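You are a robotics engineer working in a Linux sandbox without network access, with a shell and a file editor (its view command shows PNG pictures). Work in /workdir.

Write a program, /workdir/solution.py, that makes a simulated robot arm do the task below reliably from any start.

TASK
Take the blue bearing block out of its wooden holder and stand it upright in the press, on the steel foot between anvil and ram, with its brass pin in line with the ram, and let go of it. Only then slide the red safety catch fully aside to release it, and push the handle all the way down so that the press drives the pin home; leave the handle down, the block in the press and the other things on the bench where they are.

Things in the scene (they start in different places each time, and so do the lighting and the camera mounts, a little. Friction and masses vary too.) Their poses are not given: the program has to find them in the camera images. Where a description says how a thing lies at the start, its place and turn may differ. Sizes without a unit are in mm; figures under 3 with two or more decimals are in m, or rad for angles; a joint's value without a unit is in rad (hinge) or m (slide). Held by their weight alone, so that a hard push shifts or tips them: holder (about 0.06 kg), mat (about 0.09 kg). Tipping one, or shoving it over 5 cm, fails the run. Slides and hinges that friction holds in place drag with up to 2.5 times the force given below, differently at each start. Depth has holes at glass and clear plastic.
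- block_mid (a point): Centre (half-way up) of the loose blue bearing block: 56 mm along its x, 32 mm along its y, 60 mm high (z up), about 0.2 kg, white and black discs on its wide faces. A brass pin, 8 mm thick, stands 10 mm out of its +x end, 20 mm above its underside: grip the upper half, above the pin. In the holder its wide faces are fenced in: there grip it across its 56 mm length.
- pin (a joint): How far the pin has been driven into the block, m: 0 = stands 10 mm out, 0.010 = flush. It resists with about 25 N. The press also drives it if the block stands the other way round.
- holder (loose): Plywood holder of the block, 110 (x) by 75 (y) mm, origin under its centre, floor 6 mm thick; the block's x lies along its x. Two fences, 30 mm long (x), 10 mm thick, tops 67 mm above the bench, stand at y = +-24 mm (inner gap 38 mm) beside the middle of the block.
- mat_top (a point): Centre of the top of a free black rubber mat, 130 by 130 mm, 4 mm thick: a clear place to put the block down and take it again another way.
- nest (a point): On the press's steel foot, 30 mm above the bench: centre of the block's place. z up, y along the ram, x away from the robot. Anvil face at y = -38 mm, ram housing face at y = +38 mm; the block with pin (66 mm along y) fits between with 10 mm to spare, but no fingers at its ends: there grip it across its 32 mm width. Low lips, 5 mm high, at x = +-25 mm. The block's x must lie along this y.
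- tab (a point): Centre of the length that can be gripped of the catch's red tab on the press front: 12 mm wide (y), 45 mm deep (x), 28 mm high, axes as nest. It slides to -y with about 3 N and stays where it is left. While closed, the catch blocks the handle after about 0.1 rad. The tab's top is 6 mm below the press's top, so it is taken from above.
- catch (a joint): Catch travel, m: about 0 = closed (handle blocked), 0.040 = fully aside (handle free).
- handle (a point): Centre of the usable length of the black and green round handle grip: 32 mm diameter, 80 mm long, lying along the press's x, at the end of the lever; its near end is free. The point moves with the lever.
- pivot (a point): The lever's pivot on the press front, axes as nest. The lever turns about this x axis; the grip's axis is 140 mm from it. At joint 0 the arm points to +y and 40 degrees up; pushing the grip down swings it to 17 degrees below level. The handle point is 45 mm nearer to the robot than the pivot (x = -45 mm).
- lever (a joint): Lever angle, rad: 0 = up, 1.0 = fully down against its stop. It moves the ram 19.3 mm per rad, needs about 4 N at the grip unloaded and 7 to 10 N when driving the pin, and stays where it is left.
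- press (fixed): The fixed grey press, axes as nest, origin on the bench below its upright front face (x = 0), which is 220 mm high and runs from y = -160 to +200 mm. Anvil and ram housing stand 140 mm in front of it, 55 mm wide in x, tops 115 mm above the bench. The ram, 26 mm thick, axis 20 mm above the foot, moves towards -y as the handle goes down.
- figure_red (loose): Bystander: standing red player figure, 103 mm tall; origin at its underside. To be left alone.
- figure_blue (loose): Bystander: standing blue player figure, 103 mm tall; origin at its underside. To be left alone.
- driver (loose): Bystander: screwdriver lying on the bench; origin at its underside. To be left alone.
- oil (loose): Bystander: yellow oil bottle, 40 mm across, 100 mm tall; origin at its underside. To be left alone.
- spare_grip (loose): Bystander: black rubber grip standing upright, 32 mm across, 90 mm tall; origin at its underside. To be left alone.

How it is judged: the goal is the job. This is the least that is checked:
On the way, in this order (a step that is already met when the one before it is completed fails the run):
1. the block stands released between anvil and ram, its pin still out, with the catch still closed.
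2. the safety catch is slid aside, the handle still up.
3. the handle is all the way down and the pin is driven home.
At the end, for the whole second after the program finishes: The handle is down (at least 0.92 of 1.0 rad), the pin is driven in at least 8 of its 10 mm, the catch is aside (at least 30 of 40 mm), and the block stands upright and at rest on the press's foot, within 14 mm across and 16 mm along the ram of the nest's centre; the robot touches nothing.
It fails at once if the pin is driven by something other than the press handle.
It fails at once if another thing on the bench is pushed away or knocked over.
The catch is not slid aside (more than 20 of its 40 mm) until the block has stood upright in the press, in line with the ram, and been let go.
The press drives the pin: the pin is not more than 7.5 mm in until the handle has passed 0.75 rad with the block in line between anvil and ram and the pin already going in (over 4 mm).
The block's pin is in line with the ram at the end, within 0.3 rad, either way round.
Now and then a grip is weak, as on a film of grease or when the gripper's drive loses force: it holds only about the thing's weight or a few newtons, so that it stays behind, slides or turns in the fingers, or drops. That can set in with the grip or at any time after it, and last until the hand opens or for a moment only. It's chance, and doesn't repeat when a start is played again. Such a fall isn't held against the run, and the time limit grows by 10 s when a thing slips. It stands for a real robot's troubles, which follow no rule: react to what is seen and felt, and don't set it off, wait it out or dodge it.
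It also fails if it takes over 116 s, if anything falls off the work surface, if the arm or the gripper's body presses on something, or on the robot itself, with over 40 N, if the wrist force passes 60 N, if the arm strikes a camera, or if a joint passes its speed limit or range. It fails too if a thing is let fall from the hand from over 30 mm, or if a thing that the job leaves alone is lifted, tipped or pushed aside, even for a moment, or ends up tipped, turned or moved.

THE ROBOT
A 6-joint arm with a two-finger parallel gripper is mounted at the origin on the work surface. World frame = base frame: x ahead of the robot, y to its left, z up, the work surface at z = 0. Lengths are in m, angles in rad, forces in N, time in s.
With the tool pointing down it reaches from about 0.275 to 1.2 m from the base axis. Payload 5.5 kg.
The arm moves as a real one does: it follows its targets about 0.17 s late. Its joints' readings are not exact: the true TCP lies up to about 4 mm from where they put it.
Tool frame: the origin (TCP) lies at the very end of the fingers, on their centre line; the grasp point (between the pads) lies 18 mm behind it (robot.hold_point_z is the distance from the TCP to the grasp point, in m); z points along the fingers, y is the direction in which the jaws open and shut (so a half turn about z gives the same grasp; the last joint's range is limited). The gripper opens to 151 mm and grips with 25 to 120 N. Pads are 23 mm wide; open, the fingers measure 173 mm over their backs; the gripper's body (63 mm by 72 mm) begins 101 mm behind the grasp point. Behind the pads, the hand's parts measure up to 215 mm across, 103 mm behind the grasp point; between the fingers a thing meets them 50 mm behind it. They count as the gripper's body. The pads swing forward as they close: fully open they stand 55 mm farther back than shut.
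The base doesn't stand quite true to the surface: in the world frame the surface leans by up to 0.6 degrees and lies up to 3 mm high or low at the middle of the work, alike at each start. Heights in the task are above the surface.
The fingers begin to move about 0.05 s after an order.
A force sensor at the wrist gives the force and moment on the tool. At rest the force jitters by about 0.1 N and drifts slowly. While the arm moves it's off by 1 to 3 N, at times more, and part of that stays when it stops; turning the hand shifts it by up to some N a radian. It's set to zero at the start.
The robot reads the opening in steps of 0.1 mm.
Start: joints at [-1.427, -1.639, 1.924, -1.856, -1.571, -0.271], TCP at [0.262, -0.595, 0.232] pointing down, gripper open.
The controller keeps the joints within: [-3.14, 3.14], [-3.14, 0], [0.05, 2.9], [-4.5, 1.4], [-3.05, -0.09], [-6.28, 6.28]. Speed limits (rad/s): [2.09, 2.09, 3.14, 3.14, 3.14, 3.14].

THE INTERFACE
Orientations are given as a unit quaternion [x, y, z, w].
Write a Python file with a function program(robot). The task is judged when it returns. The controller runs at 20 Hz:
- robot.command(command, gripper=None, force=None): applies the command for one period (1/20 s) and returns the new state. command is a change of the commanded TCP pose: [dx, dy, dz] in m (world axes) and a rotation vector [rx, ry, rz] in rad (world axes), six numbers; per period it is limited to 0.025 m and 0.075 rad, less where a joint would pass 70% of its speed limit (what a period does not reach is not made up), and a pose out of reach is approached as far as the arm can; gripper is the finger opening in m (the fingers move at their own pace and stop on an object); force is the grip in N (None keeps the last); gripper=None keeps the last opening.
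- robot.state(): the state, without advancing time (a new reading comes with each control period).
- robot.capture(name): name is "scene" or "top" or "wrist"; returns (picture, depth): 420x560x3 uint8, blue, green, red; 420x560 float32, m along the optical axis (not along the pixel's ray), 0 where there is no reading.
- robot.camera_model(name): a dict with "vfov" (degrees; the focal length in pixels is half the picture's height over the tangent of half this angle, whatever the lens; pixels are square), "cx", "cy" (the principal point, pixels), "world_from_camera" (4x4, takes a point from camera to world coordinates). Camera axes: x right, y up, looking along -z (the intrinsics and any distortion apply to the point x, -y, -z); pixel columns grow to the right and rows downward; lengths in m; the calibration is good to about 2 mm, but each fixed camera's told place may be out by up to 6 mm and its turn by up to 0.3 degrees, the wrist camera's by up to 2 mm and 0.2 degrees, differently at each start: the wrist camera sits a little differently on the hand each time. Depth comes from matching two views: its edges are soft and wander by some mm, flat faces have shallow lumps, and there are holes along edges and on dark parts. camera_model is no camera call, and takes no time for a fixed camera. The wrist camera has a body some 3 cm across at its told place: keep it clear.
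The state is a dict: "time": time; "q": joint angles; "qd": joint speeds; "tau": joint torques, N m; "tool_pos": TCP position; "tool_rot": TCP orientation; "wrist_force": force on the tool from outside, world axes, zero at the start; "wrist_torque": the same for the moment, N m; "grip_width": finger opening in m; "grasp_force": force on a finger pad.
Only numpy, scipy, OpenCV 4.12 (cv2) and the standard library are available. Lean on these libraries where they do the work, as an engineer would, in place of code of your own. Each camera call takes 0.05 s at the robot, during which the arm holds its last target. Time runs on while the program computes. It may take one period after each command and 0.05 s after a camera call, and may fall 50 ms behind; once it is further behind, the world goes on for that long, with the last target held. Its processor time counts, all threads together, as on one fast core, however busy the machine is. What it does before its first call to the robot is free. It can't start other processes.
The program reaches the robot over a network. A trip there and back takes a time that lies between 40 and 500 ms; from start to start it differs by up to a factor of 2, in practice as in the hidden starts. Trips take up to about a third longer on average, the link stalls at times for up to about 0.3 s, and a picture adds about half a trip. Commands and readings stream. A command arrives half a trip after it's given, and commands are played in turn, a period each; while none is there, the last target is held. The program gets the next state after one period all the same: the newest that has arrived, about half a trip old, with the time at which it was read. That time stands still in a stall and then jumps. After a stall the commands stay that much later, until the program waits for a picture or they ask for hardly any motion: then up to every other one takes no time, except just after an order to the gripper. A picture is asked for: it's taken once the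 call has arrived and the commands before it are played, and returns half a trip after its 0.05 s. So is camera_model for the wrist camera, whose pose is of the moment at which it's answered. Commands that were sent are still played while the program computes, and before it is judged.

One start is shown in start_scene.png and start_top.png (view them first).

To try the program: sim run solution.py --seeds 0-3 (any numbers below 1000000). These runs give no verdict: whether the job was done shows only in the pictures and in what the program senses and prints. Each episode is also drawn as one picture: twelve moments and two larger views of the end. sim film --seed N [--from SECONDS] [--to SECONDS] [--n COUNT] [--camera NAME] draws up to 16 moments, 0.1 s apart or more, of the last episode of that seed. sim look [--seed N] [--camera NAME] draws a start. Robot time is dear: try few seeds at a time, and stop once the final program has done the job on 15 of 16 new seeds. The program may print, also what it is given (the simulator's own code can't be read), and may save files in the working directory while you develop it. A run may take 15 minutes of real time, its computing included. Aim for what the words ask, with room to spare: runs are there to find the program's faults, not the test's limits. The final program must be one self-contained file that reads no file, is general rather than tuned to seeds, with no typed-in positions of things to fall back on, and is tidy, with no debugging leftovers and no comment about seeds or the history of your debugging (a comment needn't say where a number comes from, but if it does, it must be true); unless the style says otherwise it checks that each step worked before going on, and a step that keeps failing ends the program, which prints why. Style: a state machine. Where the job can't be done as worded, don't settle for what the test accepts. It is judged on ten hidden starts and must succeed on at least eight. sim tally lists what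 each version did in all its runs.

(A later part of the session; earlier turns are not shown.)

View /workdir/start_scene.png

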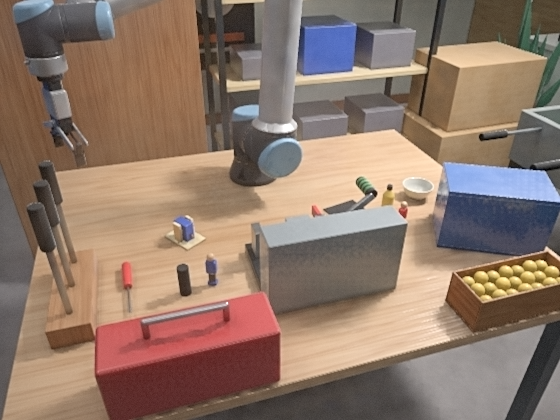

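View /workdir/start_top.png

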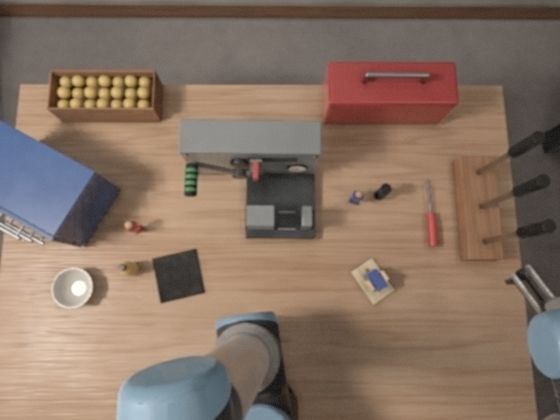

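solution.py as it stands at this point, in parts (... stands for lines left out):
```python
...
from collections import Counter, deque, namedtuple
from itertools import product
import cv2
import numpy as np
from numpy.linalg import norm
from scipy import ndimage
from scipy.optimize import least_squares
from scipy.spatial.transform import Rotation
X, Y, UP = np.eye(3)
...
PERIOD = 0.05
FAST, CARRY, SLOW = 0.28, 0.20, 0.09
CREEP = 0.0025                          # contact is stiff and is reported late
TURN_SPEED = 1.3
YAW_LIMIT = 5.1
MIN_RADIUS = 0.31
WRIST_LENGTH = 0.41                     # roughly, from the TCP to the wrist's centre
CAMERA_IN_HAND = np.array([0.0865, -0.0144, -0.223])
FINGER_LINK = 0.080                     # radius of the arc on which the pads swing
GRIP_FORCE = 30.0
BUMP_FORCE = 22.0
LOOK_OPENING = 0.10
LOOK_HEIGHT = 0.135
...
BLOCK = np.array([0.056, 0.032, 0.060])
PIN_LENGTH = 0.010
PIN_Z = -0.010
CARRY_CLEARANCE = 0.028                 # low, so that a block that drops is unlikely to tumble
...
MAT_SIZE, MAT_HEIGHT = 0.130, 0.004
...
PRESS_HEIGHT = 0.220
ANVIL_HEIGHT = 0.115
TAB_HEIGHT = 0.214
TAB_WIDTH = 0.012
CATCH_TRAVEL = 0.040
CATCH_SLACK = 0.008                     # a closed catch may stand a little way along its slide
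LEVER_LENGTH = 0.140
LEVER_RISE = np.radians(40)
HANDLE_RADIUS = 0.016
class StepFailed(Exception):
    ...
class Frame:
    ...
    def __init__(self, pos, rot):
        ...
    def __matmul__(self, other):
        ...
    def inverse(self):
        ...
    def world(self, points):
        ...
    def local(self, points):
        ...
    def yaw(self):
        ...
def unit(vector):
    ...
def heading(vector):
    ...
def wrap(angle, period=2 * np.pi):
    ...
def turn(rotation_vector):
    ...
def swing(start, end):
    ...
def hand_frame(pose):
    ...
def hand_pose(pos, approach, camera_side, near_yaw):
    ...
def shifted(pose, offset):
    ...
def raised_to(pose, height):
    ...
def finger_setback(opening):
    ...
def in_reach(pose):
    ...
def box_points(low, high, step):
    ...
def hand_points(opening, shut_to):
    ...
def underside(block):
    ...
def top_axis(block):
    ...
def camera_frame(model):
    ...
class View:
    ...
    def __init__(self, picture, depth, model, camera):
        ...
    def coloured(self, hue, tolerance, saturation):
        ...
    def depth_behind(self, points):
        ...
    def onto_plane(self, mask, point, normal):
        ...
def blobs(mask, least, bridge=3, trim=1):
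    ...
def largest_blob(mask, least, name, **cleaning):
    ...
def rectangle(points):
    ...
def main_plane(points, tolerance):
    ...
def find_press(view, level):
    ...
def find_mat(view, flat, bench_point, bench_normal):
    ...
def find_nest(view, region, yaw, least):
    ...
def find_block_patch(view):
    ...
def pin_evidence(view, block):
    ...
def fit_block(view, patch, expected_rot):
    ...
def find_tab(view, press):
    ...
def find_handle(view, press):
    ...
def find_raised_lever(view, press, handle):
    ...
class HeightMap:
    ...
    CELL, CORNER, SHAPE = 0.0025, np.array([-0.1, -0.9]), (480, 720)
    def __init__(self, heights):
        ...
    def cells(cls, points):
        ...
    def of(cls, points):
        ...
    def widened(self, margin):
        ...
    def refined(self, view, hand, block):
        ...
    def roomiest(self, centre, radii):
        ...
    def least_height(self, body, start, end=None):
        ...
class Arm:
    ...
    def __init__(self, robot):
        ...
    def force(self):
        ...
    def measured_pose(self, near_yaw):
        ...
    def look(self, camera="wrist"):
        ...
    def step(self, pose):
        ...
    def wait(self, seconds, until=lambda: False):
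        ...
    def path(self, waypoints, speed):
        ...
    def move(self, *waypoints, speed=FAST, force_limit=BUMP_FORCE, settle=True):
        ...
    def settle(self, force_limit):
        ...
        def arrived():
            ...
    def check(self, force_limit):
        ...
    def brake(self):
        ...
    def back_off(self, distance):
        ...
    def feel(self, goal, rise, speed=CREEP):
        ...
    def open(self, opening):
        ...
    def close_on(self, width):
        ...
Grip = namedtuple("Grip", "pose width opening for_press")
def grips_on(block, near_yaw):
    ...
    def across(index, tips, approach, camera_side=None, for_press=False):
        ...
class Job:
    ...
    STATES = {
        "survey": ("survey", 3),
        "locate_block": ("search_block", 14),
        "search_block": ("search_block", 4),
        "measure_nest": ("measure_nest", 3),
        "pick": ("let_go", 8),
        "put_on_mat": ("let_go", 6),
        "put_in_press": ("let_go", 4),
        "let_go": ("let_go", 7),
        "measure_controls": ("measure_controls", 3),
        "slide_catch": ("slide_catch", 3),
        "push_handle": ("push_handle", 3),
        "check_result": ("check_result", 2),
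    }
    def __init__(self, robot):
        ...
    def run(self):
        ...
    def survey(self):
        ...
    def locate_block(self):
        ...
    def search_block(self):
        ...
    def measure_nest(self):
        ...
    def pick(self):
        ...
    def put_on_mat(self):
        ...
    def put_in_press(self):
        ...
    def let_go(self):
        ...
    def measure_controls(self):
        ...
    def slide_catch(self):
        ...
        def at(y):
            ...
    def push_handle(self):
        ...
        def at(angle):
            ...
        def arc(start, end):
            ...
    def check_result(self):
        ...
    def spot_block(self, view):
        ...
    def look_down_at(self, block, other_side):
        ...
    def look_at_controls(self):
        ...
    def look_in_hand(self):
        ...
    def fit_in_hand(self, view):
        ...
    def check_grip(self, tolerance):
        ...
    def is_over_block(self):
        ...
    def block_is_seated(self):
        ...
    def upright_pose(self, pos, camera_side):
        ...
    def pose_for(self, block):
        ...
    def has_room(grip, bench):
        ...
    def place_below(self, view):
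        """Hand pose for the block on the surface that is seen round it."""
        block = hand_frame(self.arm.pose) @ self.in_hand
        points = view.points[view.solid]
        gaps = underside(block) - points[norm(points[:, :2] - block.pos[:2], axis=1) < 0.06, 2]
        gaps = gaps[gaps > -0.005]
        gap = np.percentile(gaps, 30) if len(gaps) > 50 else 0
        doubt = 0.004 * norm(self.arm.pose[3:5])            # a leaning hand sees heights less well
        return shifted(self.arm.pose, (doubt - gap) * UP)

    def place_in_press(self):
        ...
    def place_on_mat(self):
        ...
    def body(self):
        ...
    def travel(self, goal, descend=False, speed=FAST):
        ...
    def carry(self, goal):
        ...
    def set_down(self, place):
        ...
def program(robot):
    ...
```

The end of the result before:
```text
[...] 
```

```bash
cd /workdir; sed -i 's/np.percentile(gaps, 30)/np.percentile(gaps, 20)/' solution.py; for s in 210 214; do sim run solution.py --seeds $s; done; sim film --seed 210 --from 9 --to 31 --n 12 --camera scene
```

```text
seed 210: ran (81.19 s, 0.32 s of it while the program computed)
  peaks (forces smoothed over 0.04 s; joint_speed as a share of its limit): {'wrist_N': 22.76, 'joint_speed': 0.4}
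  printed:
      0.0 s  survey
      0.3 s  locate_block
      2.7 s  pick
      6.6 s  pick failed: the block slid in the fingers
      6.6 s  let_go
      9.9 s  locate_block
     11.2 s  pick
     15.2 s  put_on_mat
     24.4 s  locate_block
     25.8 s  measure_nest
     28.6 s  pick
     34.3 s  pick failed: the block slid in the fingers
     34.3 s  let_go
     35.3 s  locate_block
     37.7 s  pick
     42.7 s  put_in_press
     52.6 s  measure_controls
     55.7 s  slide_catch
             the catch is 36.3 mm aside
     64.0 s  push_handle
             the handle is 1.00 rad down
     78.1 s  check_result
    Done: the block is in the press and the handle is down.
seed 210 drawn, picture: /workdir/pics/film_99_210.png
1 run
seed 214: ran (66.42 s, 0.36 s of it while the program computed)
  peaks (forces smoothed over 0.04 s; joint_speed as a share of its limit): {'wrist_N': 27.54, 'joint_speed': 0.42}
  printed:
      0.0 s  survey
      0.6 s  locate_block
      3.6 s  pick
      8.0 s  put_on_mat
     16.9 s  locate_block
     18.5 s  measure_nest
     21.6 s  pick
     27.0 s  put_in_press
     36.6 s  measure_controls
     39.7 s  slide_catch
             the catch is 39.7 mm aside
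     49.6 s  push_handle
             the handle is 1.00 rad down
     62.9 s  check_result
    Done: the block is in the press and the handle is down.
seed 214 drawn, picture: /workdir/pics/film_100_214.png
1 run
picture: /workdir/pics/part_0_210.png
```

View /workdir/pics/film_99_210.png

```bash
cd /workdir; sim run solution.py --seeds 300-307 > log3; grep -vE '^ +[0-9.]+ s  [a-z_]+$|drawn|printed' log3
```

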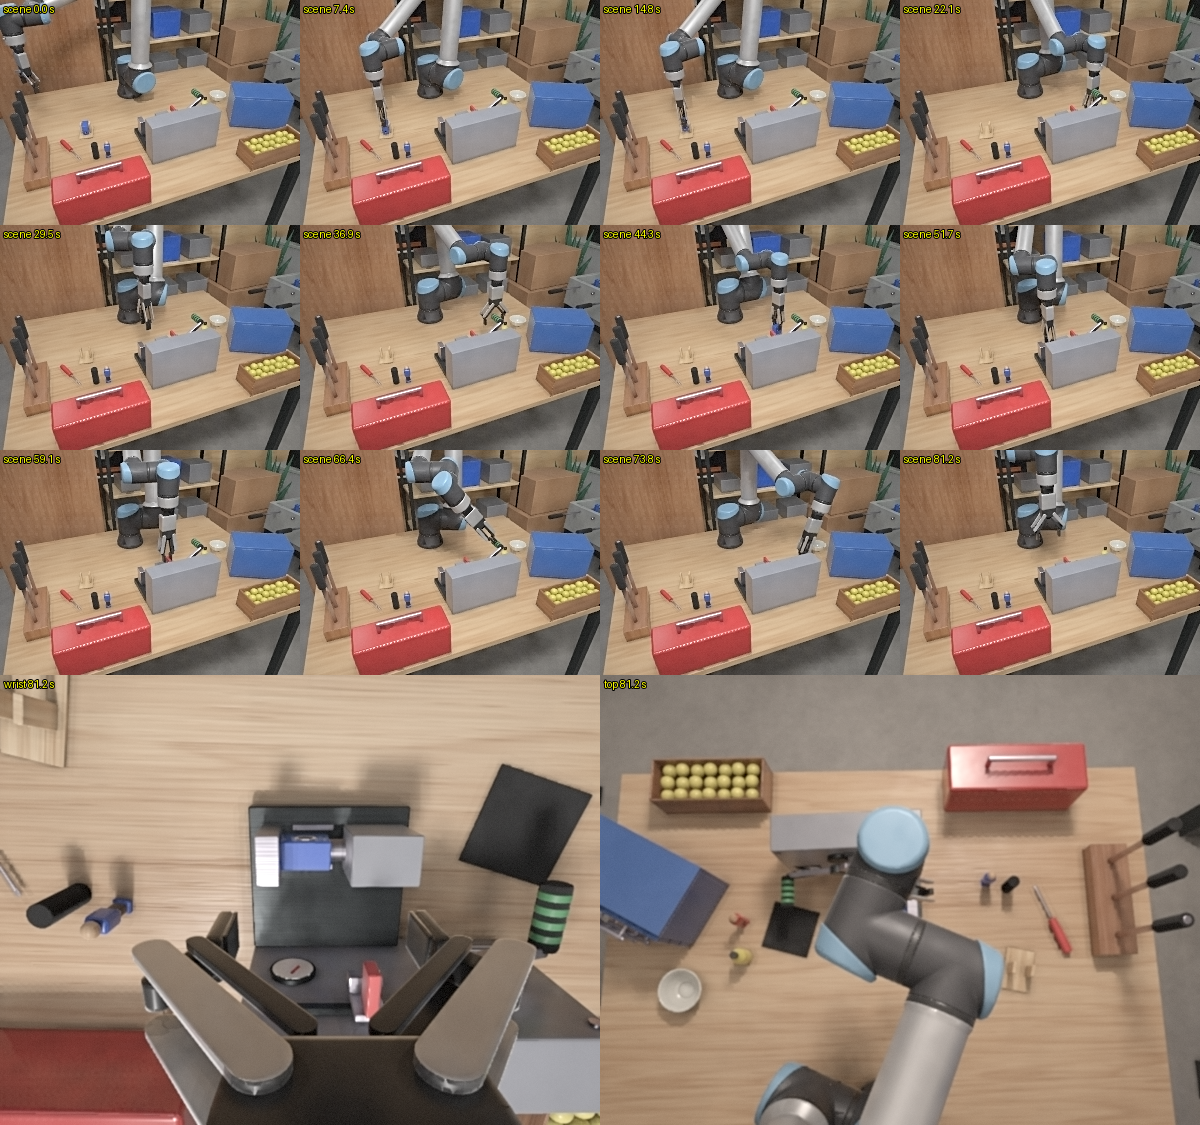

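```text
seed 300: ran (67.83 s, 0.16 s of it while the program computed)
  peaks (forces smoothed over 0.04 s; joint_speed as a share of its limit): {'wrist_N': 25.19, 'joint_speed': 0.41}
             the catch is 39.5 mm aside
             the handle is 1.00 rad down
    Done: the block is in the press and the handle is down.
seed 301: ran (72.98 s, 0.17 s of it while the program computed)
  peaks (forces smoothed over 0.04 s; joint_speed as a share of its limit): {'wrist_N': 24.85, 'joint_speed': 0.4}
      7.3 s  pick failed: the block slid in the fingers
             the catch is 38.9 mm aside
             the handle is 1.01 rad down
    Done: the block is in the press and the handle is down.
seed 302: ran (61.68 s, 0.16 s of it while the program computed)
  peaks (forces smoothed over 0.04 s; joint_speed as a share of its limit): {'wrist_N': 21.13, 'joint_speed': 0.44}
             the catch is 39.0 mm aside
             the handle is 1.00 rad down
    Done: the block is in the press and the handle is down.
seed 303: ran (59.35 s, 0.12 s of it while the program computed)
  peaks (forces smoothed over 0.04 s; joint_speed as a share of its limit): {'wrist_N': 20.68, 'joint_speed': 0.4}
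             the catch is 36.6 mm aside
             the handle is 1.01 rad down
    Done: the block is in the press and the handle is down.
seed 304: ran (61.23 s, 0.05 s of it while the program computed)
  peaks (forces smoothed over 0.04 s; joint_speed as a share of its limit): {'wrist_N': 22.18, 'joint_speed': 0.41}
             the catch is 36.0 mm aside
             the handle is 1.00 rad down
    Done: the block is in the press and the handle is down.
seed 305: ran (62.77 s, 0.29 s of it while the program computed)
  peaks (forces smoothed over 0.04 s; joint_speed as a share of its limit): {'wrist_N': 22.37, 'joint_speed': 0.43}
             the catch is 35.2 mm aside
             the handle is 1.01 rad down
    Done: the block is in the press and the handle is down.
seed 306: ran (65.93 s, 0.06 s of it while the program computed)
  peaks (forces smoothed over 0.04 s; joint_speed as a share of its limit): {'wrist_N': 26.33, 'joint_speed': 0.42}
             the catch is 36.6 mm aside
             the handle is 1.01 rad down
    Done: the block is in the press and the handle is down.
seed 307: ran (69.95 s, 0.2 s of it while the program computed)
  peaks (forces smoothed over 0.04 s; joint_speed as a share of its limit): {'wrist_N': 26.16, 'joint_speed': 0.45}
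             the catch is 38.2 mm aside
             the handle is 1.01 rad down
    Done: the block is in the press and the handle is down.
8 run
```

```bash
cd /workdir; sim run solution.py --seeds 308-315 > log4; grep -vE '^ +[0-9.]+ s  [a-z_]+$|drawn|printed' log4; python3 -c "
import cv2,glob,numpy as np
I=[cv2.imread(glob.glob(f'pics/film_*_{s}.png')[0]) for s in range(300,316)]
J=[np.vstack([np.hstack([i[60:225,:270],i[510:675,900:1170]]),i[745:1045,40:580]]) for i in I];cv2.imwrite('m.png',np.vstack([np.hstack(J[i:i+4]) for i in range(0,16,4)]))"; sim tally | tail -30
```

View /workdir/m.png

```text
seed 308: ran (60.45 s, 0.2 s of it while the program computed)
  peaks (forces smoothed over 0.04 s; joint_speed as a share of its limit): {'wrist_N': 25.1, 'joint_speed': 0.45}
             the catch is 36.1 mm aside
             the handle is 1.01 rad down
    Done: the block is in the press and the handle is down.
seed 309: ran (59.69 s, 0.23 s of it while the program computed)
  peaks (forces smoothed over 0.04 s; joint_speed as a share of its limit): {'wrist_N': 22.82, 'joint_speed': 0.45}
             the catch is 36.0 mm aside
             the handle is 1.01 rad down
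    Done: the block is in the press and the handle is down.
seed 310: ran (67.81 s, 0.11 s of it while the program computed)
  peaks (forces smoothed over 0.04 s; joint_speed as a share of its limit): {'wrist_N': 26.03, 'joint_speed': 0.44}
             the catch is 39.3 mm aside
             the handle is 1.00 rad down
    Done: the block is in the press and the handle is down.
seed 311: ran (61.99 s, 0.2 s of it while the program computed)
  peaks (forces smoothed over 0.04 s; joint_speed as a share of its limit): {'wrist_N': 21.37, 'joint_speed': 0.45}
             the catch is 35.2 mm aside
             the handle is 1.01 rad down
    Done: the block is in the press and the handle is down.
seed 312: ran (67.24 s, 0.19 s of it while the program computed)
  peaks (forces smoothed over 0.04 s; joint_speed as a share of its limit): {'wrist_N': 22.67, 'joint_speed': 0.46}
             the catch is 36.0 mm aside
             the handle is 1.01 rad down
    Done: the block is in the press and the handle is down.
seed 313: ran (65.3 s, 0.17 s of it while the program computed)
  peaks (forces smoothed over 0.04 s; joint_speed as a share of its limit): {'wrist_N': 22.8, 'joint_speed': 0.41}
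             the catch is 36.8 mm aside
             the handle is 1.01 rad down
    Done: the block is in the press and the handle is down.
seed 314: ran (61.74 s, 0.12 s of it while the program computed)
  peaks (forces smoothed over 0.04 s; joint_speed as a share of its limit): {'wrist_N': 22.48, 'joint_speed': 0.39}
             the catch is 36.8 mm aside
             the handle is 1.01 rad down
    Done: the block is in the press and the handle is down.
seed 315: ran (60.47 s, 0.35 s of it while the program computed)
  peaks (forces smoothed over 0.04 s; joint_speed as a share of its limit): {'wrist_N': 21.31, 'joint_speed': 0.41}
             the catch is 35.2 mm aside
             the handle is 1.00 rad down
    Done: the block is in the press and the handle is down.
8 run
versions 1-4: 9 runs
version 5, dev.py: 1 runs, on seeds 0; peak wrist force 19 N, highest fall 0 mm, largest shift of a thing to be left alone 0 mm
version 6, dev.py: 3 runs, on seeds 1-3; peak wrist force 38 N, highest fall 0 mm, largest shift of a thing to be left alone 0 mm
version 7, f1.py: 1 runs, on seeds 4; peak wrist force 31 N, highest fall 3 mm, largest shift of a thing to be left alone 0 mm
version 8, f2.py: 1 runs, on seeds 5; peak wrist force 8 N, highest fall 5 mm, largest shift of a thing to be left alone 0 mm
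version 9, f1.py: 1 runs, on seeds 6; peak wrist force 44 N, highest fall 3 mm, largest shift of a thing to be left alone 0 mm
version 10, f2.py: 1 runs, on seeds 7; peak wrist force 26 N, highest fall 2 mm, largest shift of a thing to be left alone 0 mm
version 11, f3.py: 1 runs, on seeds 8; peak wrist force 22 N, highest fall 20 mm, largest shift of a thing to be left alone 0 mm
version 12, f1.py: 1 runs, on seeds 6; peak wrist force 24 N, highest fall 1 mm, largest shift of a thing to be left alone 0 mm
version 13, f2.py: 1 runs, on seeds 9; peak wrist force 26 N, highest fall 3 mm, largest shift of a thing to be left alone 0 mm
version 14, probe.py: 62 runs, on seeds 100-159,210,214; peak wrist force 0 N, highest fall 0 mm, largest shift of a thing to be left alone 0 mm
version 15, solution.py: 16 runs, on seeds 200-215; peak wrist force 27 N, highest fall 0 mm, largest shift of a thing to be left alone 0 mm
version 16, solution.py as it stands: 18 runs, on seeds 210,214,300-315; peak wrist force 28 N, highest fall 0 mm, largest shift of a thing to be left alone 0 mm
```

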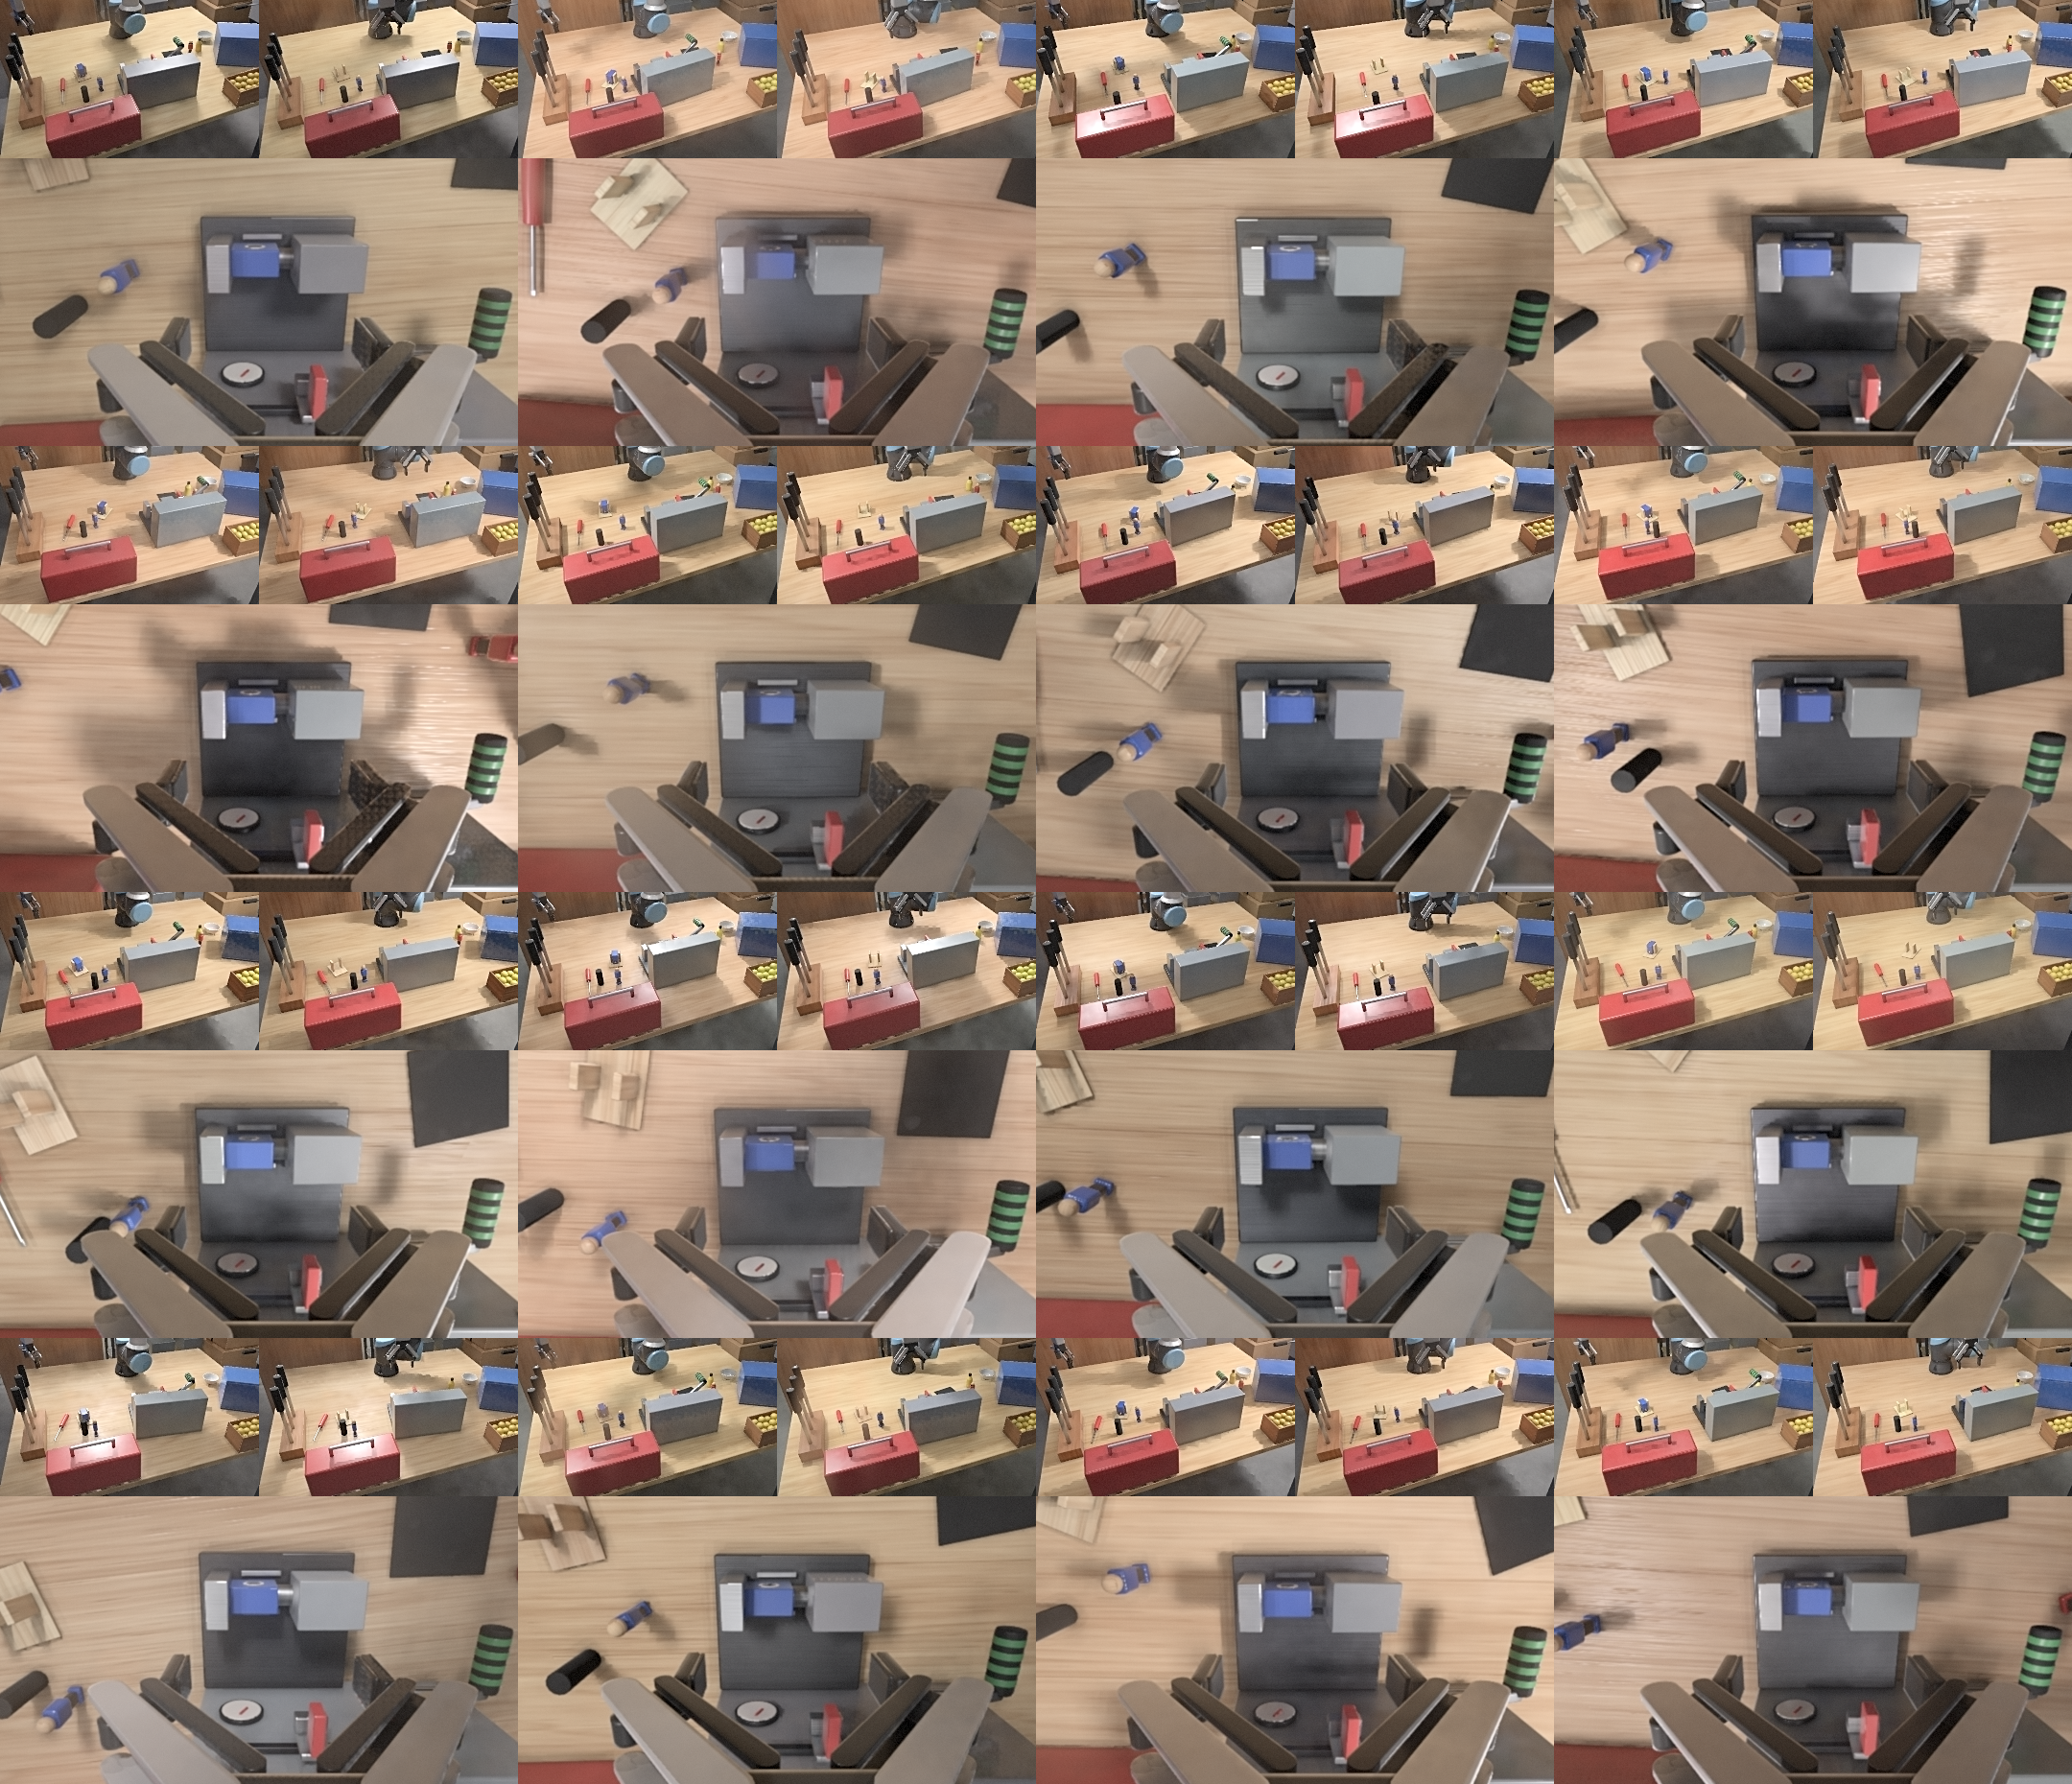

